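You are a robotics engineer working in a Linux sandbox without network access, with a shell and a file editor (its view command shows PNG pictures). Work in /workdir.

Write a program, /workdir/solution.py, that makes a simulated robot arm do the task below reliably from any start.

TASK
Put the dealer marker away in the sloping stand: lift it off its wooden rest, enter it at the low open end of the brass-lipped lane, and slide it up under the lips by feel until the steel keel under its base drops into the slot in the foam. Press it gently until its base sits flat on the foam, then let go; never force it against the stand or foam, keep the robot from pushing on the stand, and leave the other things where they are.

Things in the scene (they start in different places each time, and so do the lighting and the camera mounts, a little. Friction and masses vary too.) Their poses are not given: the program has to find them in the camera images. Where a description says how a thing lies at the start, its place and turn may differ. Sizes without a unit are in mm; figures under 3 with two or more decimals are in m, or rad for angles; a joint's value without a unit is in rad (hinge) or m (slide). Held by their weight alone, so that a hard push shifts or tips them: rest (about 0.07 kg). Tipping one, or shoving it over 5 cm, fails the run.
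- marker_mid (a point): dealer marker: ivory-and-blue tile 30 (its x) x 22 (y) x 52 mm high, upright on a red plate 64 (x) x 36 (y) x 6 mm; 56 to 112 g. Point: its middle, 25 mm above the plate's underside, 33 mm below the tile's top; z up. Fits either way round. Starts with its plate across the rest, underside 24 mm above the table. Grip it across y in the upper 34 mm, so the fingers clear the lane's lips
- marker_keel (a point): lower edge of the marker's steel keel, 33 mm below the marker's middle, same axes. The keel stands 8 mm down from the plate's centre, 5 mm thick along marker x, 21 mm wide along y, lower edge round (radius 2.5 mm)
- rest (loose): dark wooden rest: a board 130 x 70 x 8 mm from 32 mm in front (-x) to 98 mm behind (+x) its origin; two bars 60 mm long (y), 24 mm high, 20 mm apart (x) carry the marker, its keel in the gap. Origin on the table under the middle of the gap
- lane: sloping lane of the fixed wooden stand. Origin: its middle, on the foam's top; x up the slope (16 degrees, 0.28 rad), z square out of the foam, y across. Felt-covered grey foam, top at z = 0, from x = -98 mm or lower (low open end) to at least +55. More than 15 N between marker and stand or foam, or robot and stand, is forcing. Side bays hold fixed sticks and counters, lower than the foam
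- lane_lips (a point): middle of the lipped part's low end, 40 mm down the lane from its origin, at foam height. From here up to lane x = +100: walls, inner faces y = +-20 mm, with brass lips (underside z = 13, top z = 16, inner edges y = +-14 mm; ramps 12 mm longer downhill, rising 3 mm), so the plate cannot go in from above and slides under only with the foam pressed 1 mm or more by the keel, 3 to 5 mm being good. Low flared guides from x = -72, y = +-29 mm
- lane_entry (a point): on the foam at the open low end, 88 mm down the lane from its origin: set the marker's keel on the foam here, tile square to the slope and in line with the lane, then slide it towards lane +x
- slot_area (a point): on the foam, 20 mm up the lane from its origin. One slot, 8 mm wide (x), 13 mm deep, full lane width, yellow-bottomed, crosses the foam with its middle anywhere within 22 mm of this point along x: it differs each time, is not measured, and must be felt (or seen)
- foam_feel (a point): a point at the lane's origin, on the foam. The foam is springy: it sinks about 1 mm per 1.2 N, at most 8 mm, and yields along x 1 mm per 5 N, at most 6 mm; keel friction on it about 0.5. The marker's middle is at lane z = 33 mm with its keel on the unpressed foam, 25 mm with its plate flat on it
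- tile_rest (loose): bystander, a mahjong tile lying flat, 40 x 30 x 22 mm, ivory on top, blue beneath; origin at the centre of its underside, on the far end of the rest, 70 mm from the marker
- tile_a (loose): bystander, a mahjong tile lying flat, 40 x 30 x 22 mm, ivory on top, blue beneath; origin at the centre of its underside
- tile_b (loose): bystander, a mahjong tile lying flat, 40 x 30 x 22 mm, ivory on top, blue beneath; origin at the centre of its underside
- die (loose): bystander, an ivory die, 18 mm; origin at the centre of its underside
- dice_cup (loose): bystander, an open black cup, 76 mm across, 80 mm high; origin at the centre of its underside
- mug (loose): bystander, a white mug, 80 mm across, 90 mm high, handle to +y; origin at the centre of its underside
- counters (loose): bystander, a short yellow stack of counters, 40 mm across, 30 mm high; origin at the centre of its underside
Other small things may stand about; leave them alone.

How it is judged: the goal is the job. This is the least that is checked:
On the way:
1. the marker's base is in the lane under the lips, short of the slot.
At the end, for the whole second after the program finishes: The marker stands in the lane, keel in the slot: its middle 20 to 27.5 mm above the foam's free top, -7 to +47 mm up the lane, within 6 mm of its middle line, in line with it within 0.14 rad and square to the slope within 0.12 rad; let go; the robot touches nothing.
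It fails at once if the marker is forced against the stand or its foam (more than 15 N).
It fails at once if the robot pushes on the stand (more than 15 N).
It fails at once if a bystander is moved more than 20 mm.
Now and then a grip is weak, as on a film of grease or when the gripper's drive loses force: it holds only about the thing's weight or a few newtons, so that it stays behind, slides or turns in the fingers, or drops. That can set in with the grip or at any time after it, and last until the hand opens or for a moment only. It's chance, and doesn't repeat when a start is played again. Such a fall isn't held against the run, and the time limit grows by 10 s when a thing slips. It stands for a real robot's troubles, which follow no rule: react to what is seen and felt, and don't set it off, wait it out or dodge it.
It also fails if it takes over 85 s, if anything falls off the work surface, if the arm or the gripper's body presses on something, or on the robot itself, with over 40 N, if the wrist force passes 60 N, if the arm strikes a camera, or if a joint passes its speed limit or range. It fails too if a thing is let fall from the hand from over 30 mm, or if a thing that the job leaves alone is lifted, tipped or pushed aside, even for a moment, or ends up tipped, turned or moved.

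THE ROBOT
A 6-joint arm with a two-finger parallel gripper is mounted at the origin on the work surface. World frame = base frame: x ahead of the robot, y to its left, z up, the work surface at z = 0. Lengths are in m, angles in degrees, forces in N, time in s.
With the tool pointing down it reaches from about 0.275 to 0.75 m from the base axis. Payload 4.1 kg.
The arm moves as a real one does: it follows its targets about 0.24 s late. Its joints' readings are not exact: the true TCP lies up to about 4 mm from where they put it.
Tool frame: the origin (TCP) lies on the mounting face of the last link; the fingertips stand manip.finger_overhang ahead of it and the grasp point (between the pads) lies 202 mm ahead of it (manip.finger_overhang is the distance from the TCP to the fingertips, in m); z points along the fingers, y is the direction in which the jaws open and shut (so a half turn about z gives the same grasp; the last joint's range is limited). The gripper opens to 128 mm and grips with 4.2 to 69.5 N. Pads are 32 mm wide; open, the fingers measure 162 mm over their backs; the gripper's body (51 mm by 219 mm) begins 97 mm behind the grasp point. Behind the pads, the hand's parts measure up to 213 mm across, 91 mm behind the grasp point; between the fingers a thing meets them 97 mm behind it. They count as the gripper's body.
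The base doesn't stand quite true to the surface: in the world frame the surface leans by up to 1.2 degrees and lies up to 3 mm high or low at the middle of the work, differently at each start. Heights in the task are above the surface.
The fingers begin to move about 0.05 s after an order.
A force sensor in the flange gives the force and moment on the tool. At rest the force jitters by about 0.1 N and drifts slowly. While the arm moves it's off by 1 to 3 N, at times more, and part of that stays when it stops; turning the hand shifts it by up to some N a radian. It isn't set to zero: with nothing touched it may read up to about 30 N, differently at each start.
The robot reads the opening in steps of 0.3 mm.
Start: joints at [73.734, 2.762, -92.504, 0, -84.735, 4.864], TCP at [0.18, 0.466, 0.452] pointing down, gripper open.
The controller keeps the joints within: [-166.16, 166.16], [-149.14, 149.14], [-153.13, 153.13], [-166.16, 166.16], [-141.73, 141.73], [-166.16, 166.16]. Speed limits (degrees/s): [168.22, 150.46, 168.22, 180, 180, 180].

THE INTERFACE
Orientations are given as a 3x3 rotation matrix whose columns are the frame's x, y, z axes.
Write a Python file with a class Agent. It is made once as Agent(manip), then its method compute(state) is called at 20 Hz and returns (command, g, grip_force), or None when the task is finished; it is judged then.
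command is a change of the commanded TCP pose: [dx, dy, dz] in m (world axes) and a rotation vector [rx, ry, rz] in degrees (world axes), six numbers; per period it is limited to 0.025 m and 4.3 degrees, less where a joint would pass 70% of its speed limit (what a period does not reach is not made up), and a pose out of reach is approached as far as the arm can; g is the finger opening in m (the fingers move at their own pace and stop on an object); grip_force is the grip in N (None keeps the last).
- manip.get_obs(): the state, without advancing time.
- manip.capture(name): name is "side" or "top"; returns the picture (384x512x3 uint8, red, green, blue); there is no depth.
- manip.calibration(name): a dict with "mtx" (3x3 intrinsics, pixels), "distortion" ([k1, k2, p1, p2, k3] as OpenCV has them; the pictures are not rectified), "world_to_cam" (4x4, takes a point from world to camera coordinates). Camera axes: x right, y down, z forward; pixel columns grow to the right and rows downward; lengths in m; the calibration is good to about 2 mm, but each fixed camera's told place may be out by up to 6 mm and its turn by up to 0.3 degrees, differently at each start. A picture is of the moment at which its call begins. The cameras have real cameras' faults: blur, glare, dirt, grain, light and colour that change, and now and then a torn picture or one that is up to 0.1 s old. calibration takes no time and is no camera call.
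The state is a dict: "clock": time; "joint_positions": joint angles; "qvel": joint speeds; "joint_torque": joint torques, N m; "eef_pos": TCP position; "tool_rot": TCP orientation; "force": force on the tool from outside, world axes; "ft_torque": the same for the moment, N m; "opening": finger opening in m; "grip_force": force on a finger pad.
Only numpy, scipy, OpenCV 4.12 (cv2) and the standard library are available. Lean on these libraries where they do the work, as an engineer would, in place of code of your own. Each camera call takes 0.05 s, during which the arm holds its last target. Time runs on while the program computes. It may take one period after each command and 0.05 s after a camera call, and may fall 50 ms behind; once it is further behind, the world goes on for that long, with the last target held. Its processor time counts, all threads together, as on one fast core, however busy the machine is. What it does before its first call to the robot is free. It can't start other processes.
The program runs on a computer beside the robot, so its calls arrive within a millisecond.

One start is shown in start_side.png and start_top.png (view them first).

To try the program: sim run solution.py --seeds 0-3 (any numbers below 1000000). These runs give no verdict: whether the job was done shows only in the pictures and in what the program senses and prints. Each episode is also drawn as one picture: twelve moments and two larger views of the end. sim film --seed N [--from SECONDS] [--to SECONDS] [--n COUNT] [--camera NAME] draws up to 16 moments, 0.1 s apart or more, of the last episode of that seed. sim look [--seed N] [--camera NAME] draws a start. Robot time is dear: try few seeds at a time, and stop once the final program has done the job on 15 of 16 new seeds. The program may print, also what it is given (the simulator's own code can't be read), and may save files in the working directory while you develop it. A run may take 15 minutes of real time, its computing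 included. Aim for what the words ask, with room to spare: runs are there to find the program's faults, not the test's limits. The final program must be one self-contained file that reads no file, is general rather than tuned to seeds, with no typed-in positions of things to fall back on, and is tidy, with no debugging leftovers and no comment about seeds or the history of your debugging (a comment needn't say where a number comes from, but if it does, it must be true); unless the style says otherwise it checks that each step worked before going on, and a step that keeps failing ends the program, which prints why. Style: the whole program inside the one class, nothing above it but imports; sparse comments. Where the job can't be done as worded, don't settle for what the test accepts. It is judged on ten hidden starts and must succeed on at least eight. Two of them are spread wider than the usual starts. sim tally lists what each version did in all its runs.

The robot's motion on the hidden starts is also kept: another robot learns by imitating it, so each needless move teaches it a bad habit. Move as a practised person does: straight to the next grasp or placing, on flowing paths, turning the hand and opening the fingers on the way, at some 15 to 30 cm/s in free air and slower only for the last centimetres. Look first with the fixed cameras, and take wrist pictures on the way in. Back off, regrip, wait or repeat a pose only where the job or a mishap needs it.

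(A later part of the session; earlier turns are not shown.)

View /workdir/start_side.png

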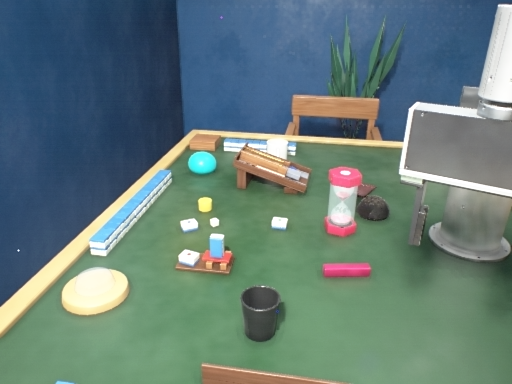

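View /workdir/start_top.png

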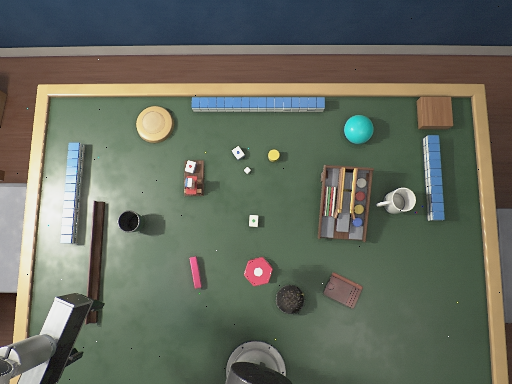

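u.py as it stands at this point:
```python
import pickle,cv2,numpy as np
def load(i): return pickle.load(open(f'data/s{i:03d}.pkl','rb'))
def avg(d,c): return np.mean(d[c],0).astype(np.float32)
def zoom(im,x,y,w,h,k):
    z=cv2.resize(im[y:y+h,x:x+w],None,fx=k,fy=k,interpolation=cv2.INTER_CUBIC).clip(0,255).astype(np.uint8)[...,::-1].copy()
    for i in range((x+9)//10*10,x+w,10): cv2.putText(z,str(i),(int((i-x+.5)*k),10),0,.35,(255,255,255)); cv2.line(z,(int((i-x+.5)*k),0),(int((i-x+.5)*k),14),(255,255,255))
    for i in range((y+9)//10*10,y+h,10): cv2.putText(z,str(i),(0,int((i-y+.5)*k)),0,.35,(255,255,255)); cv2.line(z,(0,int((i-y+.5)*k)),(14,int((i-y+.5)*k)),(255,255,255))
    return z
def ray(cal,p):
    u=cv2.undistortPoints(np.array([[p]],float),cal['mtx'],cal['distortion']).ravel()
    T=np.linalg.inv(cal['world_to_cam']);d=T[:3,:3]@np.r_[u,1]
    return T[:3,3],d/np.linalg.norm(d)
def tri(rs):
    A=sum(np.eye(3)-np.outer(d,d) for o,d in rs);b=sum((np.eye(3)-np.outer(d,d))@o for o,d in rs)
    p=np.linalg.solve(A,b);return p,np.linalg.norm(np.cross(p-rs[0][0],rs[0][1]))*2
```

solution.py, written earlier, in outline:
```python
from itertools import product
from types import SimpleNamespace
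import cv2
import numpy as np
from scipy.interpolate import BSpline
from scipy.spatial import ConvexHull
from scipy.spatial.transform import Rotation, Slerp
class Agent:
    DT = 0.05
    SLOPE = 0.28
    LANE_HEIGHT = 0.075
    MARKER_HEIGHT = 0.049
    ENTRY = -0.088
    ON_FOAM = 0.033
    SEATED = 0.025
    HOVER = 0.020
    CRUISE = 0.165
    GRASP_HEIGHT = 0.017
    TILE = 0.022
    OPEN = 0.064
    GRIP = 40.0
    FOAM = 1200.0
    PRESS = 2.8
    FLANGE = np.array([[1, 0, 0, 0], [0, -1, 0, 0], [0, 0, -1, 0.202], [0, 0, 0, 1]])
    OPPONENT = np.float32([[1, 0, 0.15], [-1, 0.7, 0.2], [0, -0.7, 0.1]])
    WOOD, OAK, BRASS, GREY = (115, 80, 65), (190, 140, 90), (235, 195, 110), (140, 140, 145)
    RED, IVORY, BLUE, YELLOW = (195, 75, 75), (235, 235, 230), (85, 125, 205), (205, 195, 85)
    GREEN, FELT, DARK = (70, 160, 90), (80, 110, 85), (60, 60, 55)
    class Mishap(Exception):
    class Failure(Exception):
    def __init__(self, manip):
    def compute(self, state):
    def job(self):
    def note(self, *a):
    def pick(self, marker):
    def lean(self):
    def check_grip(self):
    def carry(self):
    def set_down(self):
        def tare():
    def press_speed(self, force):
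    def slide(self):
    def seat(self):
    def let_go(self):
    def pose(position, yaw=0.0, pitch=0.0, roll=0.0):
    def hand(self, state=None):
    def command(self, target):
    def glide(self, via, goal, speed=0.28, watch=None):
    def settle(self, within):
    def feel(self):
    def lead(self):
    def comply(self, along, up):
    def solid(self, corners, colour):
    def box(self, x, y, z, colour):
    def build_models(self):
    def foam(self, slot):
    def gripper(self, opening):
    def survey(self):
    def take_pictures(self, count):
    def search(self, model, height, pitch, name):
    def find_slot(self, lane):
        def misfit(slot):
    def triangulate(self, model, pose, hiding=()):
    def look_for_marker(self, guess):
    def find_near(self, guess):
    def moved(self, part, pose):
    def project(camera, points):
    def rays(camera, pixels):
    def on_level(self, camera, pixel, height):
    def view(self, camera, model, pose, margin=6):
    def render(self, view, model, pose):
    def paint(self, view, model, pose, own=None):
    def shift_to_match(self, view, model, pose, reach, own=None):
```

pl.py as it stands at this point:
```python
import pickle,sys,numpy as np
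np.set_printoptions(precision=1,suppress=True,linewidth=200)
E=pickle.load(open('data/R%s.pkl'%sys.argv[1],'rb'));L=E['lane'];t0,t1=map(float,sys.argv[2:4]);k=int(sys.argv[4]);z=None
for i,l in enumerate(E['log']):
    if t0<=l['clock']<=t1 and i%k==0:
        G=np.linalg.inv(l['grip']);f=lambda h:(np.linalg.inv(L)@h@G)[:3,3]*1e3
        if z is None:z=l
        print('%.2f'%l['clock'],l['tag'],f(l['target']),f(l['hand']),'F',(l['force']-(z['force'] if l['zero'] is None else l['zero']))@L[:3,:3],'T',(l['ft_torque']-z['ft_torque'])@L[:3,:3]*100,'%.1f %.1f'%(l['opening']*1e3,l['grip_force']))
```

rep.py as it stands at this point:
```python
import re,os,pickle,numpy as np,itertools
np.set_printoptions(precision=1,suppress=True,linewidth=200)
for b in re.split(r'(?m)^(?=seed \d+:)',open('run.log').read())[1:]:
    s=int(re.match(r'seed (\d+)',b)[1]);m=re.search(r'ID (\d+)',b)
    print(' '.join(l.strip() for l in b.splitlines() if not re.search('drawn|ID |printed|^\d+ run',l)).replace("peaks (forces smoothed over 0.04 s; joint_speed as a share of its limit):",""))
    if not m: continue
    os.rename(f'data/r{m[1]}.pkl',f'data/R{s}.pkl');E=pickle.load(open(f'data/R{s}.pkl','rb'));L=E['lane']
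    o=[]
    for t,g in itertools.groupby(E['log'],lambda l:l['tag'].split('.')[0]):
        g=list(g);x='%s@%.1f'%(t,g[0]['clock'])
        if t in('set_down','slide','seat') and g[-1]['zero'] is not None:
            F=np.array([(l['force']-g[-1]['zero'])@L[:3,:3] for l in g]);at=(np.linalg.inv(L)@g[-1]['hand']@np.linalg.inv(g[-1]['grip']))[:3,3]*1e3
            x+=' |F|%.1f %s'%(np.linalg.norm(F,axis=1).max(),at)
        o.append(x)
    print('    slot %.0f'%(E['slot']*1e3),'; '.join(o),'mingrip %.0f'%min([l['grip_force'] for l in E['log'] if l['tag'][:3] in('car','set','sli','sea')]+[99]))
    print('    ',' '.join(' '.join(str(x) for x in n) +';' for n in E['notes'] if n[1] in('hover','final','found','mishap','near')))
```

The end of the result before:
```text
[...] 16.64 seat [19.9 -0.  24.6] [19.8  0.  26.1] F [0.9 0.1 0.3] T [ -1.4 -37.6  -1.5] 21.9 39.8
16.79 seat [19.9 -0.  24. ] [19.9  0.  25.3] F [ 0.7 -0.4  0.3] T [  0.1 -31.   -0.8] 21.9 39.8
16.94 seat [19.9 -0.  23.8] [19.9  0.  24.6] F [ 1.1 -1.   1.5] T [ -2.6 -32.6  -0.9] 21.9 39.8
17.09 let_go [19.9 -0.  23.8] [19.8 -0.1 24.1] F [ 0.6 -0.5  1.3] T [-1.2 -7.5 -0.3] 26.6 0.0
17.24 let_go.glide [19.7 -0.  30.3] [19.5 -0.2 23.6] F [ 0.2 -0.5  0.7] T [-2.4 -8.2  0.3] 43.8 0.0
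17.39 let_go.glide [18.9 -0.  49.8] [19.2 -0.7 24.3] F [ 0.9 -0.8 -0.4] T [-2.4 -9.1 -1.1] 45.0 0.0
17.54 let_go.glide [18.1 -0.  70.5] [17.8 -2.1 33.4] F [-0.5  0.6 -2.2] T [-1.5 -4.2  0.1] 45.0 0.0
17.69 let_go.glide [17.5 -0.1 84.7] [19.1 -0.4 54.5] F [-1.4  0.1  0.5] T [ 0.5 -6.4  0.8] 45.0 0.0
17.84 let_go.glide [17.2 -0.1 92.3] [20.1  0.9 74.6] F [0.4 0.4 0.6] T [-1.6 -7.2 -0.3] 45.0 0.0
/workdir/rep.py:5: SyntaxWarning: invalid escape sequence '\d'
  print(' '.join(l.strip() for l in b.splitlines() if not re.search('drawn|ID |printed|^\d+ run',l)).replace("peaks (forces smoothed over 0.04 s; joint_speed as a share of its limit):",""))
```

```bash
cd /workdir; sed -i "s/re.search('drawn/re.search(r'drawn/" rep.py; python3 pl.py 22 3.4 15 3;  python3 pl.py 0 4.4 5.6 1; python3 pl.py 11 16.9 18 1; ls pics; cat > sh.py <<'E'
from u import *;import solution,sys
A=solution.Agent;rows=[]
for s in sys.argv[1:]:
    E=pickle.load(open('data/R%s.pkl'%s,'rb'));row=[]
    for st,im in E['pics'][1:][-3:]:
        for c in('top','side'):
            cal=E['cal'][c];T=cal['world_to_cam'];q=cal['mtx']@(T@E['lane']@[-.03,0,.03,1])[:3];u,v=(q[:2]/q[2]).astype(int)
            row.append(zoom(im[c].astype(np.float32)@np.linalg.inv(A.OPPONENT),u-43,v-43,86,86,3))
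    rows.append(np.hstack(row+[row[0]*0]*(6-len(row))))
cv2.imwrite('z.png',np.vstack(rows))
E
python3 sh.py 0 9 11 22
```

View /workdir/z.png

```text
3.46 pick.settle [-142.4  331.1   16.1] [-140.4  329.4   25.7] F [0. 0. 0.] T [0. 0. 0.] 63.9 0.0
3.61 pick [-142.4  331.1   16.1] [-141.7  330.4   19. ] F [-0.  -0.   0.5] T [-1.   0.7  2.1] 63.9 0.0
3.76 pick [-142.4  331.1   16.1] [-141.5  331.    17.5] F [0.4 0.4 0.3] T [-3.4 -1.7  0.7] 50.8 0.0
3.91 carry.glide [-142.2  331.1   16.8] [-141.4  331.3   17.2] F [0.5 0.8 0.3] T [ 4.9  3.6 -2.9] 21.9 40.1
4.06 carry.glide [-139.1  331.1   27.4] [-141.4  331.3   17.1] F [ 1.2 -1.3 12.2] T [-15.3  42.2   2.5] 21.9 40.0
4.21 carry.glide [-132.4  331.1   50.7] [-142.8  330.5   19. ] F [ 0.2 -0.5 -1. ] T [-6.5  1.7 -1.5] 21.9 40.0
4.36 carry.glide [-122.   331.1   86.4] [-139.8  330.3   32. ] F [-0.  -0.7 -1.7] T [-5.   3.7  1.3] 21.9 40.0
4.51 carry.glide [-112.6  303.2  112. ] [-130.2  331.5   58.7] F [-1.3  2.7 -1.8] T [-2.3  4.3  4.2] 21.9 40.0
4.66 carry.glide [-107.3  262.9  119.9] [-117.7  325.5   90.9] F [ 0.4  2.9 -0.1] T [15.2  6.1 -1.4] 21.9 40.0
4.81 carry.glide [-103.3  221.7  122.7] [-107.4  297.6  112.6] F [0.1 2.6 1.1] T [ 6.4  6.  -4.8] 21.9 40.0
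4.96 carry.glide [-100.   180.2  122.9] [-103.5  258.4  121.3] F [ 0.7  1.5 -1.5] T [ -0.6  28.1 -10.7] 21.9 40.0
5.11 carry.glide [-97.  138.7 121.8] [-99.9 216.8 124.3] F [-0.2  1.1 -0.8] T [  0.2  40.5 -13.1] 21.9 40.0
5.26 carry.glide [-94.1  97.2 119.7] [-96.8 175.5 124.8] F [-0.1  1.7 -0.7] T [  9.5  54.5 -19.9] 21.9 40.0
5.41 carry.glide [-91.5  57.1 116.1] [-93.9 134.1 123.8] F [ 0.1 -0.2 -0.3] T [ 11.9  68.6 -30.4] 21.9 40.0
5.56 carry.glide [-89.4  23.4 110.3] [-91.2  93.  121.6] F [ 1.7  0.9 -0.6] T [ 15.7  79.  -36.6] 21.9 40.0
5.71 carry.glide [-88.    0.2  97.4] [-88.5  54.6 118.1] F [-0.8  0.7 -0.3] T [ 20.   85.2 -39.9] 21.9 40.0
5.86 carry.glide [-88.    0.   76.5] [-86.6  22.5 110.9] F [-0.  -0.5  1.1] T [ 19.9  91.4 -41.1] 21.9 40.0
6.01 carry.glide [-88.    0.   62.2] [-85.1   5.3  95.1] F [-0.7  1.7 -0.3] T [ 22.6  90.2 -43.8] 21.9 40.0
6.16 carry.glide [-88.    0.   54.5] [-88.1   2.8  74.3] F [ 0.1  1.6 -1.2] T [ 29.1  95.3 -44. ] 21.9 40.0
6.31 carry.settle [-88.   0.  53.] [-89.2   2.2  60.9] F [-0.1  0.9 -0.2] T [ 32.4  92.3 -42.8] 21.9 40.0
6.46 carry.settle [-88.   0.  53.] [-87.9   1.1  55.7] F [ 0.   0.7 -0.3] T [ 29.4  90.2 -47. ] 21.9 40.0
6.71 set_down.glide [-88.5   0.5  48.7] [-87.8   0.7  52.2] F [-0.2  0.8 -0.7] T [ 31.9  91.8 -44.3] 21.9 40.0
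6.86 set_down.glide [-88.3   0.3  44.3] [-87.8   0.5  51.3] F [ 0.4  0.1 -1. ] T [ 31.7  91.5 -47.8] 21.9 40.0
7.01 set_down.glide [-88.1   0.1  39.9] [-87.9   0.3  48. ] F [ 0.6  1.  -0.6] T [ 32.3  91.7 -44.9] 21.9 40.0
7.16 set_down.glide [-88.   0.  37.] [-88.5   0.1  43.2] F [-0.2  0.3  0.1] T [ 30.4  92.2 -45.4] 21.9 40.0
7.31 set_down [-88.    0.   37.2] [-88.6  -0.2  39.1] F [-0.4  0.7 -0.5] T [ 31.7  94.1 -44.3] 21.9 40.0
7.46 set_down [-88.    0.   36.1] [-88.6  -0.3  37.4] F [-0.1  0.4 -0.9] T [ 29.9  94.1 -43.5] 21.9 40.0
7.61 set_down [-88.    0.   35.5] [-87.8  -0.3  37.3] F [-0.6  0.1  0.1] T [ 32.6  91.8 -41.6] 21.9 40.0
7.76 set_down [-88.    0.   34.7] [-87.7  -0.2  36.4] F [-0.4  1.5 -0.3] T [ 32.6  92.  -41.2] 21.9 40.0
7.91 set_down [-88.   0.  34.] [-87.9  -0.   35.4] F [-0.1  0.6  0.1] T [ 34.7  92.2 -43.4] 21.9 40.0
8.06 set_down [-88.    0.   33.3] [-88.   -0.   34.6] F [-0.3  0.6  0.3] T [ 32.6  91.2 -43.6] 21.9 40.0
8.21 set_down [-88.   -0.   32.8] [-87.9  -0.   33.9] F [-0.5  0.2  1. ] T [ 32.6  94.1 -43.3] 21.9 40.0
8.36 slide [-87.1  -0.   32.6] [-87.9  -0.   33.3] F [-0.1  0.3  1.3] T [ 33.9  94.9 -45. ] 21.9 40.0
8.51 slide [-85.8  -0.   32.4] [-88.    0.   32.7] F [-0.7 -0.1  1.1] T [ 26.1  86.6 -44. ] 21.9 40.0
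8.66 slide [-84.4   0.   32.2] [-87.3   0.1  32.3] F [-0.8  0.6  1.7] T [ 30.8 106.8 -43. ] 21.9 40.0
8.81 slide [-83.1   0.   32.2] [-85.3   0.1  32.3] F [-1.   0.8  2.1] T [ 32.4 105.2 -42.1] 21.9 40.0
8.96 slide [-81.7   0.   32.1] [-83.9   0.2  32.2] F [-0.3  0.5  2. ] T [ 34.4 103.6 -43.5] 21.9 40.0
9.11 slide [-80.4  -0.   32. ] [-82.7   0.1  32.1] F [-0.6  0.2  2.2] T [ 32.2 104.4 -45.3] 21.9 40.0
9.26 slide [-79.    0.   31.9] [-81.4   0.   32.1] F [-0.3  0.1  1.8] T [ 30.4 105.5 -45. ] 21.9 40.0
9.41 slide [-77.7   0.   31.8] [-80.1   0.   32. ] F [-0.1 -0.1  2.3] T [ 30.2 104.5 -47.1] 21.9 40.0
9.56 slide [-76.3  -0.   31.6] [-78.7  -0.   31.9] F [-0.5  0.5  2. ] T [ 30.9 106.8 -44.5] 21.9 40.0
9.71 slide [-75.   -0.   31.6] [-77.4  -0.   31.7] F [-1.1  0.4  2.7] T [ 32.6 107.4 -44.3] 21.9 40.0
9.86 slide [-73.6   0.   31.6] [-76.1  -0.   31.6] F [-1.6  0.6  2.6] T [ 31.4 108.7 -42.8] 21.9 40.0
10.01 slide [-72.3   0.   31.6] [-74.7  -0.   31.6] F [-0.4 -0.   2.5] T [ 29.9 107.9 -45.7] 21.9 40.0
10.16 slide [-70.8   0.   31.5] [-73.3  -0.   31.6] F [-1.1  0.6  2.1] T [ 30.4 109.2 -44.2] 21.9 40.0
10.31 slide [-69.   -0.   31.5] [-72.   -0.   31.6] F [-0.8 -0.3  2.9] T [ 31.2 109.7 -44.3] 21.9 40.0
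10.46 slide [-66.8  -0.   31.3] [-70.5  -0.   31.5] F [-1.  -0.1  2. ] T [ 29.4 109.7 -44.9] 21.9 40.0
10.61 slide [-64.1  -0.   31.3] [-68.6  -0.   31.5] F [-1.5 -0.1  2.8] T [ 29.5 111.4 -44. ] 21.9 40.0
10.76 slide [-60.8  -0.   31.3] [-66.3  -0.   31.4] F [-1.1  0.2  2.9] T [ 30.2 113.1 -45.3] 21.9 40.0
10.91 slide [-56.7  -0.   31.3] [-63.4  -0.   31.3] F [-1.9 -0.5  2.5] T [ 28.2 115.9 -46.5] 21.9 40.0
11.06 slide [-52.5  -0.   31.3] [-60.   -0.   31.3] F [-1.1  1.   2.7] T [ 32.5 116.  -42.8] 21.9 40.0
11.21 slide [-48.3  -0.   31.3] [-55.9  -0.   31.3] F [-1.4  0.2  2.1] T [ 29.5 120.3 -45. ] 21.9 40.0
11.36 slide [-44.1  -0.   31.3] [-51.8  -0.   31.2] F [-1.6  0.7  2.9] T [ 31.  118.5 -43. ] 21.9 40.0
11.51 slide [-39.9  -0.   31.1] [-47.6  -0.   31.2] F [-1.6  0.1  1.6] T [ 27.8 119.3 -46. ] 21.9 40.0
11.66 slide [-35.7  -0.   31.1] [-43.4  -0.   31.2] F [-1.6 -0.2  2.7] T [ 29.8 120.2 -43.9] 21.9 40.0
11.81 slide [-31.5  -0.   31. ] [-39.2  -0.   31.1] F [-0.3 -1.   2.5] T [ 27.4 118.2 -47.1] 21.9 40.0
11.96 slide [-27.3  -0.   31.2] [-35.1  -0.   31.1] F [-2.2  0.2  3.8] T [ 33.7 118.8 -39.7] 21.9 40.0
12.11 slide [-23.1  -0.   31.2] [-30.9  -0.   31.1] F [-1.9  0.2  2.9] T [ 30.6 119.6 -43.3] 21.9 40.0
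12.26 slide [-18.9  -0.   31.1] [-26.6  -0.   31.2] F [-1.7  0.4  2. ] T [ 32.3 116.7 -43. ] 21.9 40.0
12.41 slide [-14.7  -0.   31. ] [-22.2  -0.   31.2] F [-0.8 -0.5  1.8] T [ 32.5  85.5 -46.9] 21.9 16.9
12.56 slide [-10.5  -0.   30.7] [-18.4   0.   31. ] F [-1.5 -0.1  0.5] T [ 22.4 111.2 -43.7] 21.9 15.1
12.71 slide [-6.5 -0.  30.4] [-14.7   0.1  30.6] F [-2.6  0.3 -1.2] T [ 25.1 142.7 -43. ] 21.9 40.0
12.86 slide [-3.7 -0.  30.1] [-10.7   0.1  30.2] F [-4.1  0.5 -2. ] T [ 27.4 159.7 -38.4] 21.9 40.0
13.01 slide [-2.3 -0.  29.8] [-6.9  0.1 29.9] F [-4.   0.1 -3.6] T [ 27.2 169.9 -42.1] 21.9 40.0
13.16 seat [-4.3 -0.  29.1] [-4.3  0.1 29.6] F [-4.1  0.3 -4.1] T [ 29.9 170.5 -41. ] 21.9 40.0
13.31 seat [-4.5 -0.  28. ] [-3.8  0.1 29.5] F [-3.2  1.  -0.7] T [ 38.7 140.1 -40.4] 21.9 40.0
13.46 seat [-4.7 -0.  28.6] [-3.4 -0.1 29.3] F [-2.1  1.1  3.4] T [ 42.7 119.9 -42.6] 21.9 40.0
13.61 seat [-4.8 -0.  29.6] [-3.6 -0.1 29. ] F [-1.   0.7  4.3] T [ 42.3  91.8 -41.7] 21.9 40.0
13.76 seat [-4.8 -0.  30. ] [-3.7 -0.1 29.3] F [-0.5  1.1  3.8] T [ 37.8  85.7 -41.6] 21.9 40.0
13.91 seat [-4.8  0.  29.2] [-4.   0.  29.7] F [ 1.  -0.1 -2. ] T [  2.4  44.8 -43.6] 21.9 40.0
14.06 seat [-4.8  0.  28.1] [-4.3  0.1 29.7] F [ 0.9  0.3 -1.5] T [ 13.4  38.9 -40.6] 21.9 40.0
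14.21 seat [-4.8  0.  28. ] [-4.4  0.1 29.5] F [0.7 0.3 3.1] T [ 24.9  49.1 -42.2] 21.9 40.0
14.36 seat [-4.8  0.  29.2] [-4.6  0.1 28.7] F [ 0.3 -0.1  4.9] T [ 42.6  45.5 -43.8] 21.9 40.0
14.51 seat [-4.8 -0.  30.4] [-4.7  0.  28.4] F [1.  0.4 7. ] T [ 51.   37.8 -42.8] 21.9 40.0
14.66 seat [-4.7  0.  30.3] [-4.8  0.  28.8] F [ 1.1 -0.2  3.9] T [ 31.4  44.3 -43.9] 21.9 40.0
14.81 seat [-4.7  0.  29.8] [-5.   0.  29.7] F [ 0.2 -0.5 -3.3] T [ 21.7  49.8 -46.2] 21.9 40.0
14.96 seat [-4.7  0.  28.7] [-5.   0.  29.8] F [ 0.7 -0.7 -5.4] T [ 15.2  40.8 -46.5] 21.9 40.0
4.44 pick.glide [   5.5 -197.2  -28.9] [  11.5 -199.2   -2.9] F [0. 0. 0.] T [0. 0. 0.] 63.9 0.0
4.49 pick.glide [   5.1 -197.2  -30.7] [  10.3 -199.    -8.8] F [-0.3  1.3 -0.1] T [ 3.6 -1.2 -1.2] 63.9 0.0
4.54 pick.glide [   4.9 -197.2  -31.7] [   9.2 -198.8  -14.1] F [-0.4  2.  -0.4] T [3.3 1.8 0.5] 63.9 0.0
4.59 pick.glide [   4.7 -197.2  -32.2] [   8.1 -198.6  -18.7] F [-0.4  0.6 -0.6] T [1.3 2.2 1.3] 63.9 0.0
4.64 pick.settle [   4.7 -197.2  -32.2] [   7.1 -198.3  -22.5] F [ 0.1  0.5 -0.6] T [-0.7  2.   0.4] 63.9 0.0
4.69 pick.settle [   4.7 -197.2  -32.2] [   6.3 -198.1  -25.6] F [-0.4  0.   0.6] T [ 4.1 -0.2 -0.5] 63.9 0.0
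4.74 pick.settle [   4.7 -197.2  -32.2] [   5.6 -197.8  -27.8] F [-0.3  0.1 -0. ] T [1.4 2.  1.2] 63.9 0.0
4.79 pick [   4.7 -197.2  -32.2] [   5.3 -197.6  -29.3] F [-1.1  0.3 -0.1] T [2.4 2.7 0.2] 63.9 0.0
4.84 pick [   4.7 -197.2  -32.2] [   5.3 -197.5  -30.2] F [-0.5  0.7  0.4] T [ 2.5  2.5 -0.4] 63.9 0.0
4.89 pick [   4.7 -197.2  -32.2] [   5.4 -197.3  -30.6] F [-0.5  0.7  0.1] T [5.  2.  0.3] 59.3 0.0
4.94 pick [   4.7 -197.2  -32.2] [   5.6 -197.2  -30.8] F [-0.5  1.   0.3] T [ 3.3  1.8 -0.1] 50.8 0.0
4.99 pick [   4.7 -197.2  -32.2] [   5.8 -197.1  -30.9] F [-0.5  0.5  0.2] T [3.6 3.2 0.7] 41.2 0.0
5.04 pick [   4.7 -197.2  -32.2] [   5.8 -197.1  -31. ] F [-0.8  0.2  0.3] T [2.2 3.1 1.2] 30.7 0.0
5.09 carry.glide [   4.9 -197.2  -31.5] [   5.8 -197.   -31.1] F [-0.2  0.8  4.7] T [21.5  9.9 -2.8] 21.9 39.9
5.14 carry.glide [   5.5 -197.2  -29.4] [   5.8 -197.   -31.2] F [ 1.1 -0.4  9.7] T [ 0.5 11.8  0.4] 21.9 39.8
5.19 carry.glide [   6.5 -197.2  -26. ] [   5.8 -197.1  -31.2] F [ 1.4 -0.5 10.6] T [ 0.7 13.   0.3] 21.9 39.8
5.24 carry.glide [   7.9 -197.2  -21.2] [   5.8 -197.1  -31.2] F [ 1.2 -0.5 10.6] T [ 0.7 14.6  1.1] 21.9 39.8
5.29 carry.glide [   9.7 -197.2  -15. ] [   5.8 -197.   -31.1] F [1.  0.5 5.2] T [16.6 -6.4 -3.8] 21.9 39.8
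5.34 carry.glide [  11.9 -197.2   -7.4] [   5.3 -197.2  -30.7] F [-1.   0.8 -0.7] T [4.8 2.2 0.9] 21.9 39.8
5.39 carry.glide [  14.4 -197.2    1.5] [   4.5 -197.4  -29.4] F [-1.3  1.2 -1.7] T [ 3.   3.  -1.4] 21.9 39.8
5.44 carry.glide [  17.4 -197.2   11.8] [   4.3 -197.6  -26.7] F [-1.1 -0.  -1.2] T [-1.3  3.4 -1.5] 21.9 39.8
5.49 carry.glide [  20.9 -197.2   23.5] [   5.2 -197.6  -22.6] F [-0.9 -0.3 -1.5] T [-0.7  2.1 -0.6] 21.9 39.8
5.54 carry.glide [  24.7 -197.1   36.4] [   7.1 -197.6  -16.8] F [-1.2  0.8 -1.3] T [1.4 2.8 0.1] 21.9 39.8
5.59 carry.glide [  27.6 -195.6   49.5] [   9.9 -197.4   -9.4] F [-2.5  0.9 -0.4] T [1.6 3.8 0.8] 21.9 39.8
16.92 slide [12.9 -0.  30.9] [ 5.8  0.2 31.4] F [-1.5  0.3  2.4] T [0. 0. 0.] 21.9 40.0
16.97 slide [14.2 -0.  30.9] [ 7.2  0.2 31.5] F [-1.   0.2  2.2] T [1.7 1.  0.4] 21.9 40.0
17.02 slide [15.3 -0.  30.9] [ 8.5  0.2 31.5] F [-0.8 -0.5  2.1] T [ 1.6 -1.4  0.5] 21.9 40.0
17.07 slide [16.3 -0.  30.9] [10.   0.2 31.5] F [-1.7 -0.8  2.2] T [ 2.2 -0.9  0.6] 21.9 40.0
17.12 slide [17.2 -0.  30.9] [11.3  0.2 31.5] F [-1.2 -0.4  2.1] T [ 0.9 -0.3  1. ] 21.9 40.0
17.17 slide [17.9 -0.  30.9] [12.7  0.3 31.6] F [-0.6 -1.6  2.3] T [2.9 0.6 0.5] 21.9 40.0
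17.22 slide [18.4 -0.  31. ] [14.   0.3 31.6] F [-0.8 -0.7  2.5] T [ 1.1 -1.3  1.2] 21.9 40.0
17.27 slide [18.9 -0.  30.9] [15.1  0.3 31.6] F [-2.  -0.2  1.7] T [ 2.3 -3.7  1.3] 21.9 40.0
17.32 slide [19.2 -0.  30.9] [16.2  0.3 31.6] F [-1.4 -0.2  1.7] T [  1.4 -24.1   1.1] 21.9 40.0
17.37 slide [19.6 -0.  30.8] [17.2  0.3 31.6] F [-0.2  0.   0.5] T [  2.3 -39.7   1.3] 21.9 40.0
17.42 seat [18.8 -0.  30.8] [18.   0.3 31.6] F [ 1.7 -0.2 -0.4] T [  2.7 -62.3   0.3] 21.9 40.0
17.47 seat [18.8 -0.  30.5] [18.7  0.2 31.5] F [ 0.8 -0.4 -1.3] T [  2.  -61.4   0.1] 21.9 40.0
17.52 seat [18.8 -0.  30.1] [19.1  0.2 31.5] F [ 1.4  0.1 -1.8] T [  2.5 -55.1  -0.6] 21.9 40.0
17.57 seat [18.8 -0.  29.8] [19.3  0.1 31.4] F [ 1.4  0.3 -1.5] T [  3.9 -45.4  -0.4] 21.9 40.0
17.62 seat [18.8 -0.  29.4] [19.3  0.1 31.3] F [ 1.6  0.7 -1.9] T [  2.4 -45.4   1.3] 21.9 40.0
17.67 seat [18.9 -0.  29.1] [19.3  0.1 31.3] F [ 1.6  0.3 -1.7] T [  3.6 -48.2   0.5] 21.9 40.0
17.72 seat [18.9 -0.  28.7] [19.2  0.1 31.2] F [ 1.6  0.4 -1.6] T [  2.2 -49.8   0.5] 21.9 40.0
17.77 seat [18.9 -0.  28.5] [19.2  0.  31.1] F [ 1.6  0.3 -1.2] T [ -0.1 -53.5  -0.2] 21.9 40.0
17.82 seat [18.9 -0.  28.3] [19.2  0.1 30.8] F [ 1.8  0.3 -0.8] T [ -0.2 -49.4   0.1] 21.9 40.0
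17.87 seat [18.9 -0.  28.2] [19.3  0.2 30.5] F [ 1.1 -0.3 -0.6] T [  1.  -44.4   0.8] 21.9 40.0
17.92 seat [18.9 -0.  28.1] [19.4  0.3 30.2] F [ 0.5  0.2 -0.2] T [  0.9 -41.6  -0.1] 21.9 40.0
17.97 seat [18.9 -0.  27.7] [19.4  0.3 29.9] F [ 0.5 -0.  -0.9] T [  0.4 -41.    0.1] 21.9 40.0
film_29_0.png
film_29_11.png
film_29_9.png
film_33_0.png
film_33_11.png
film_33_22.png
film_33_9.png
look_1.png
```

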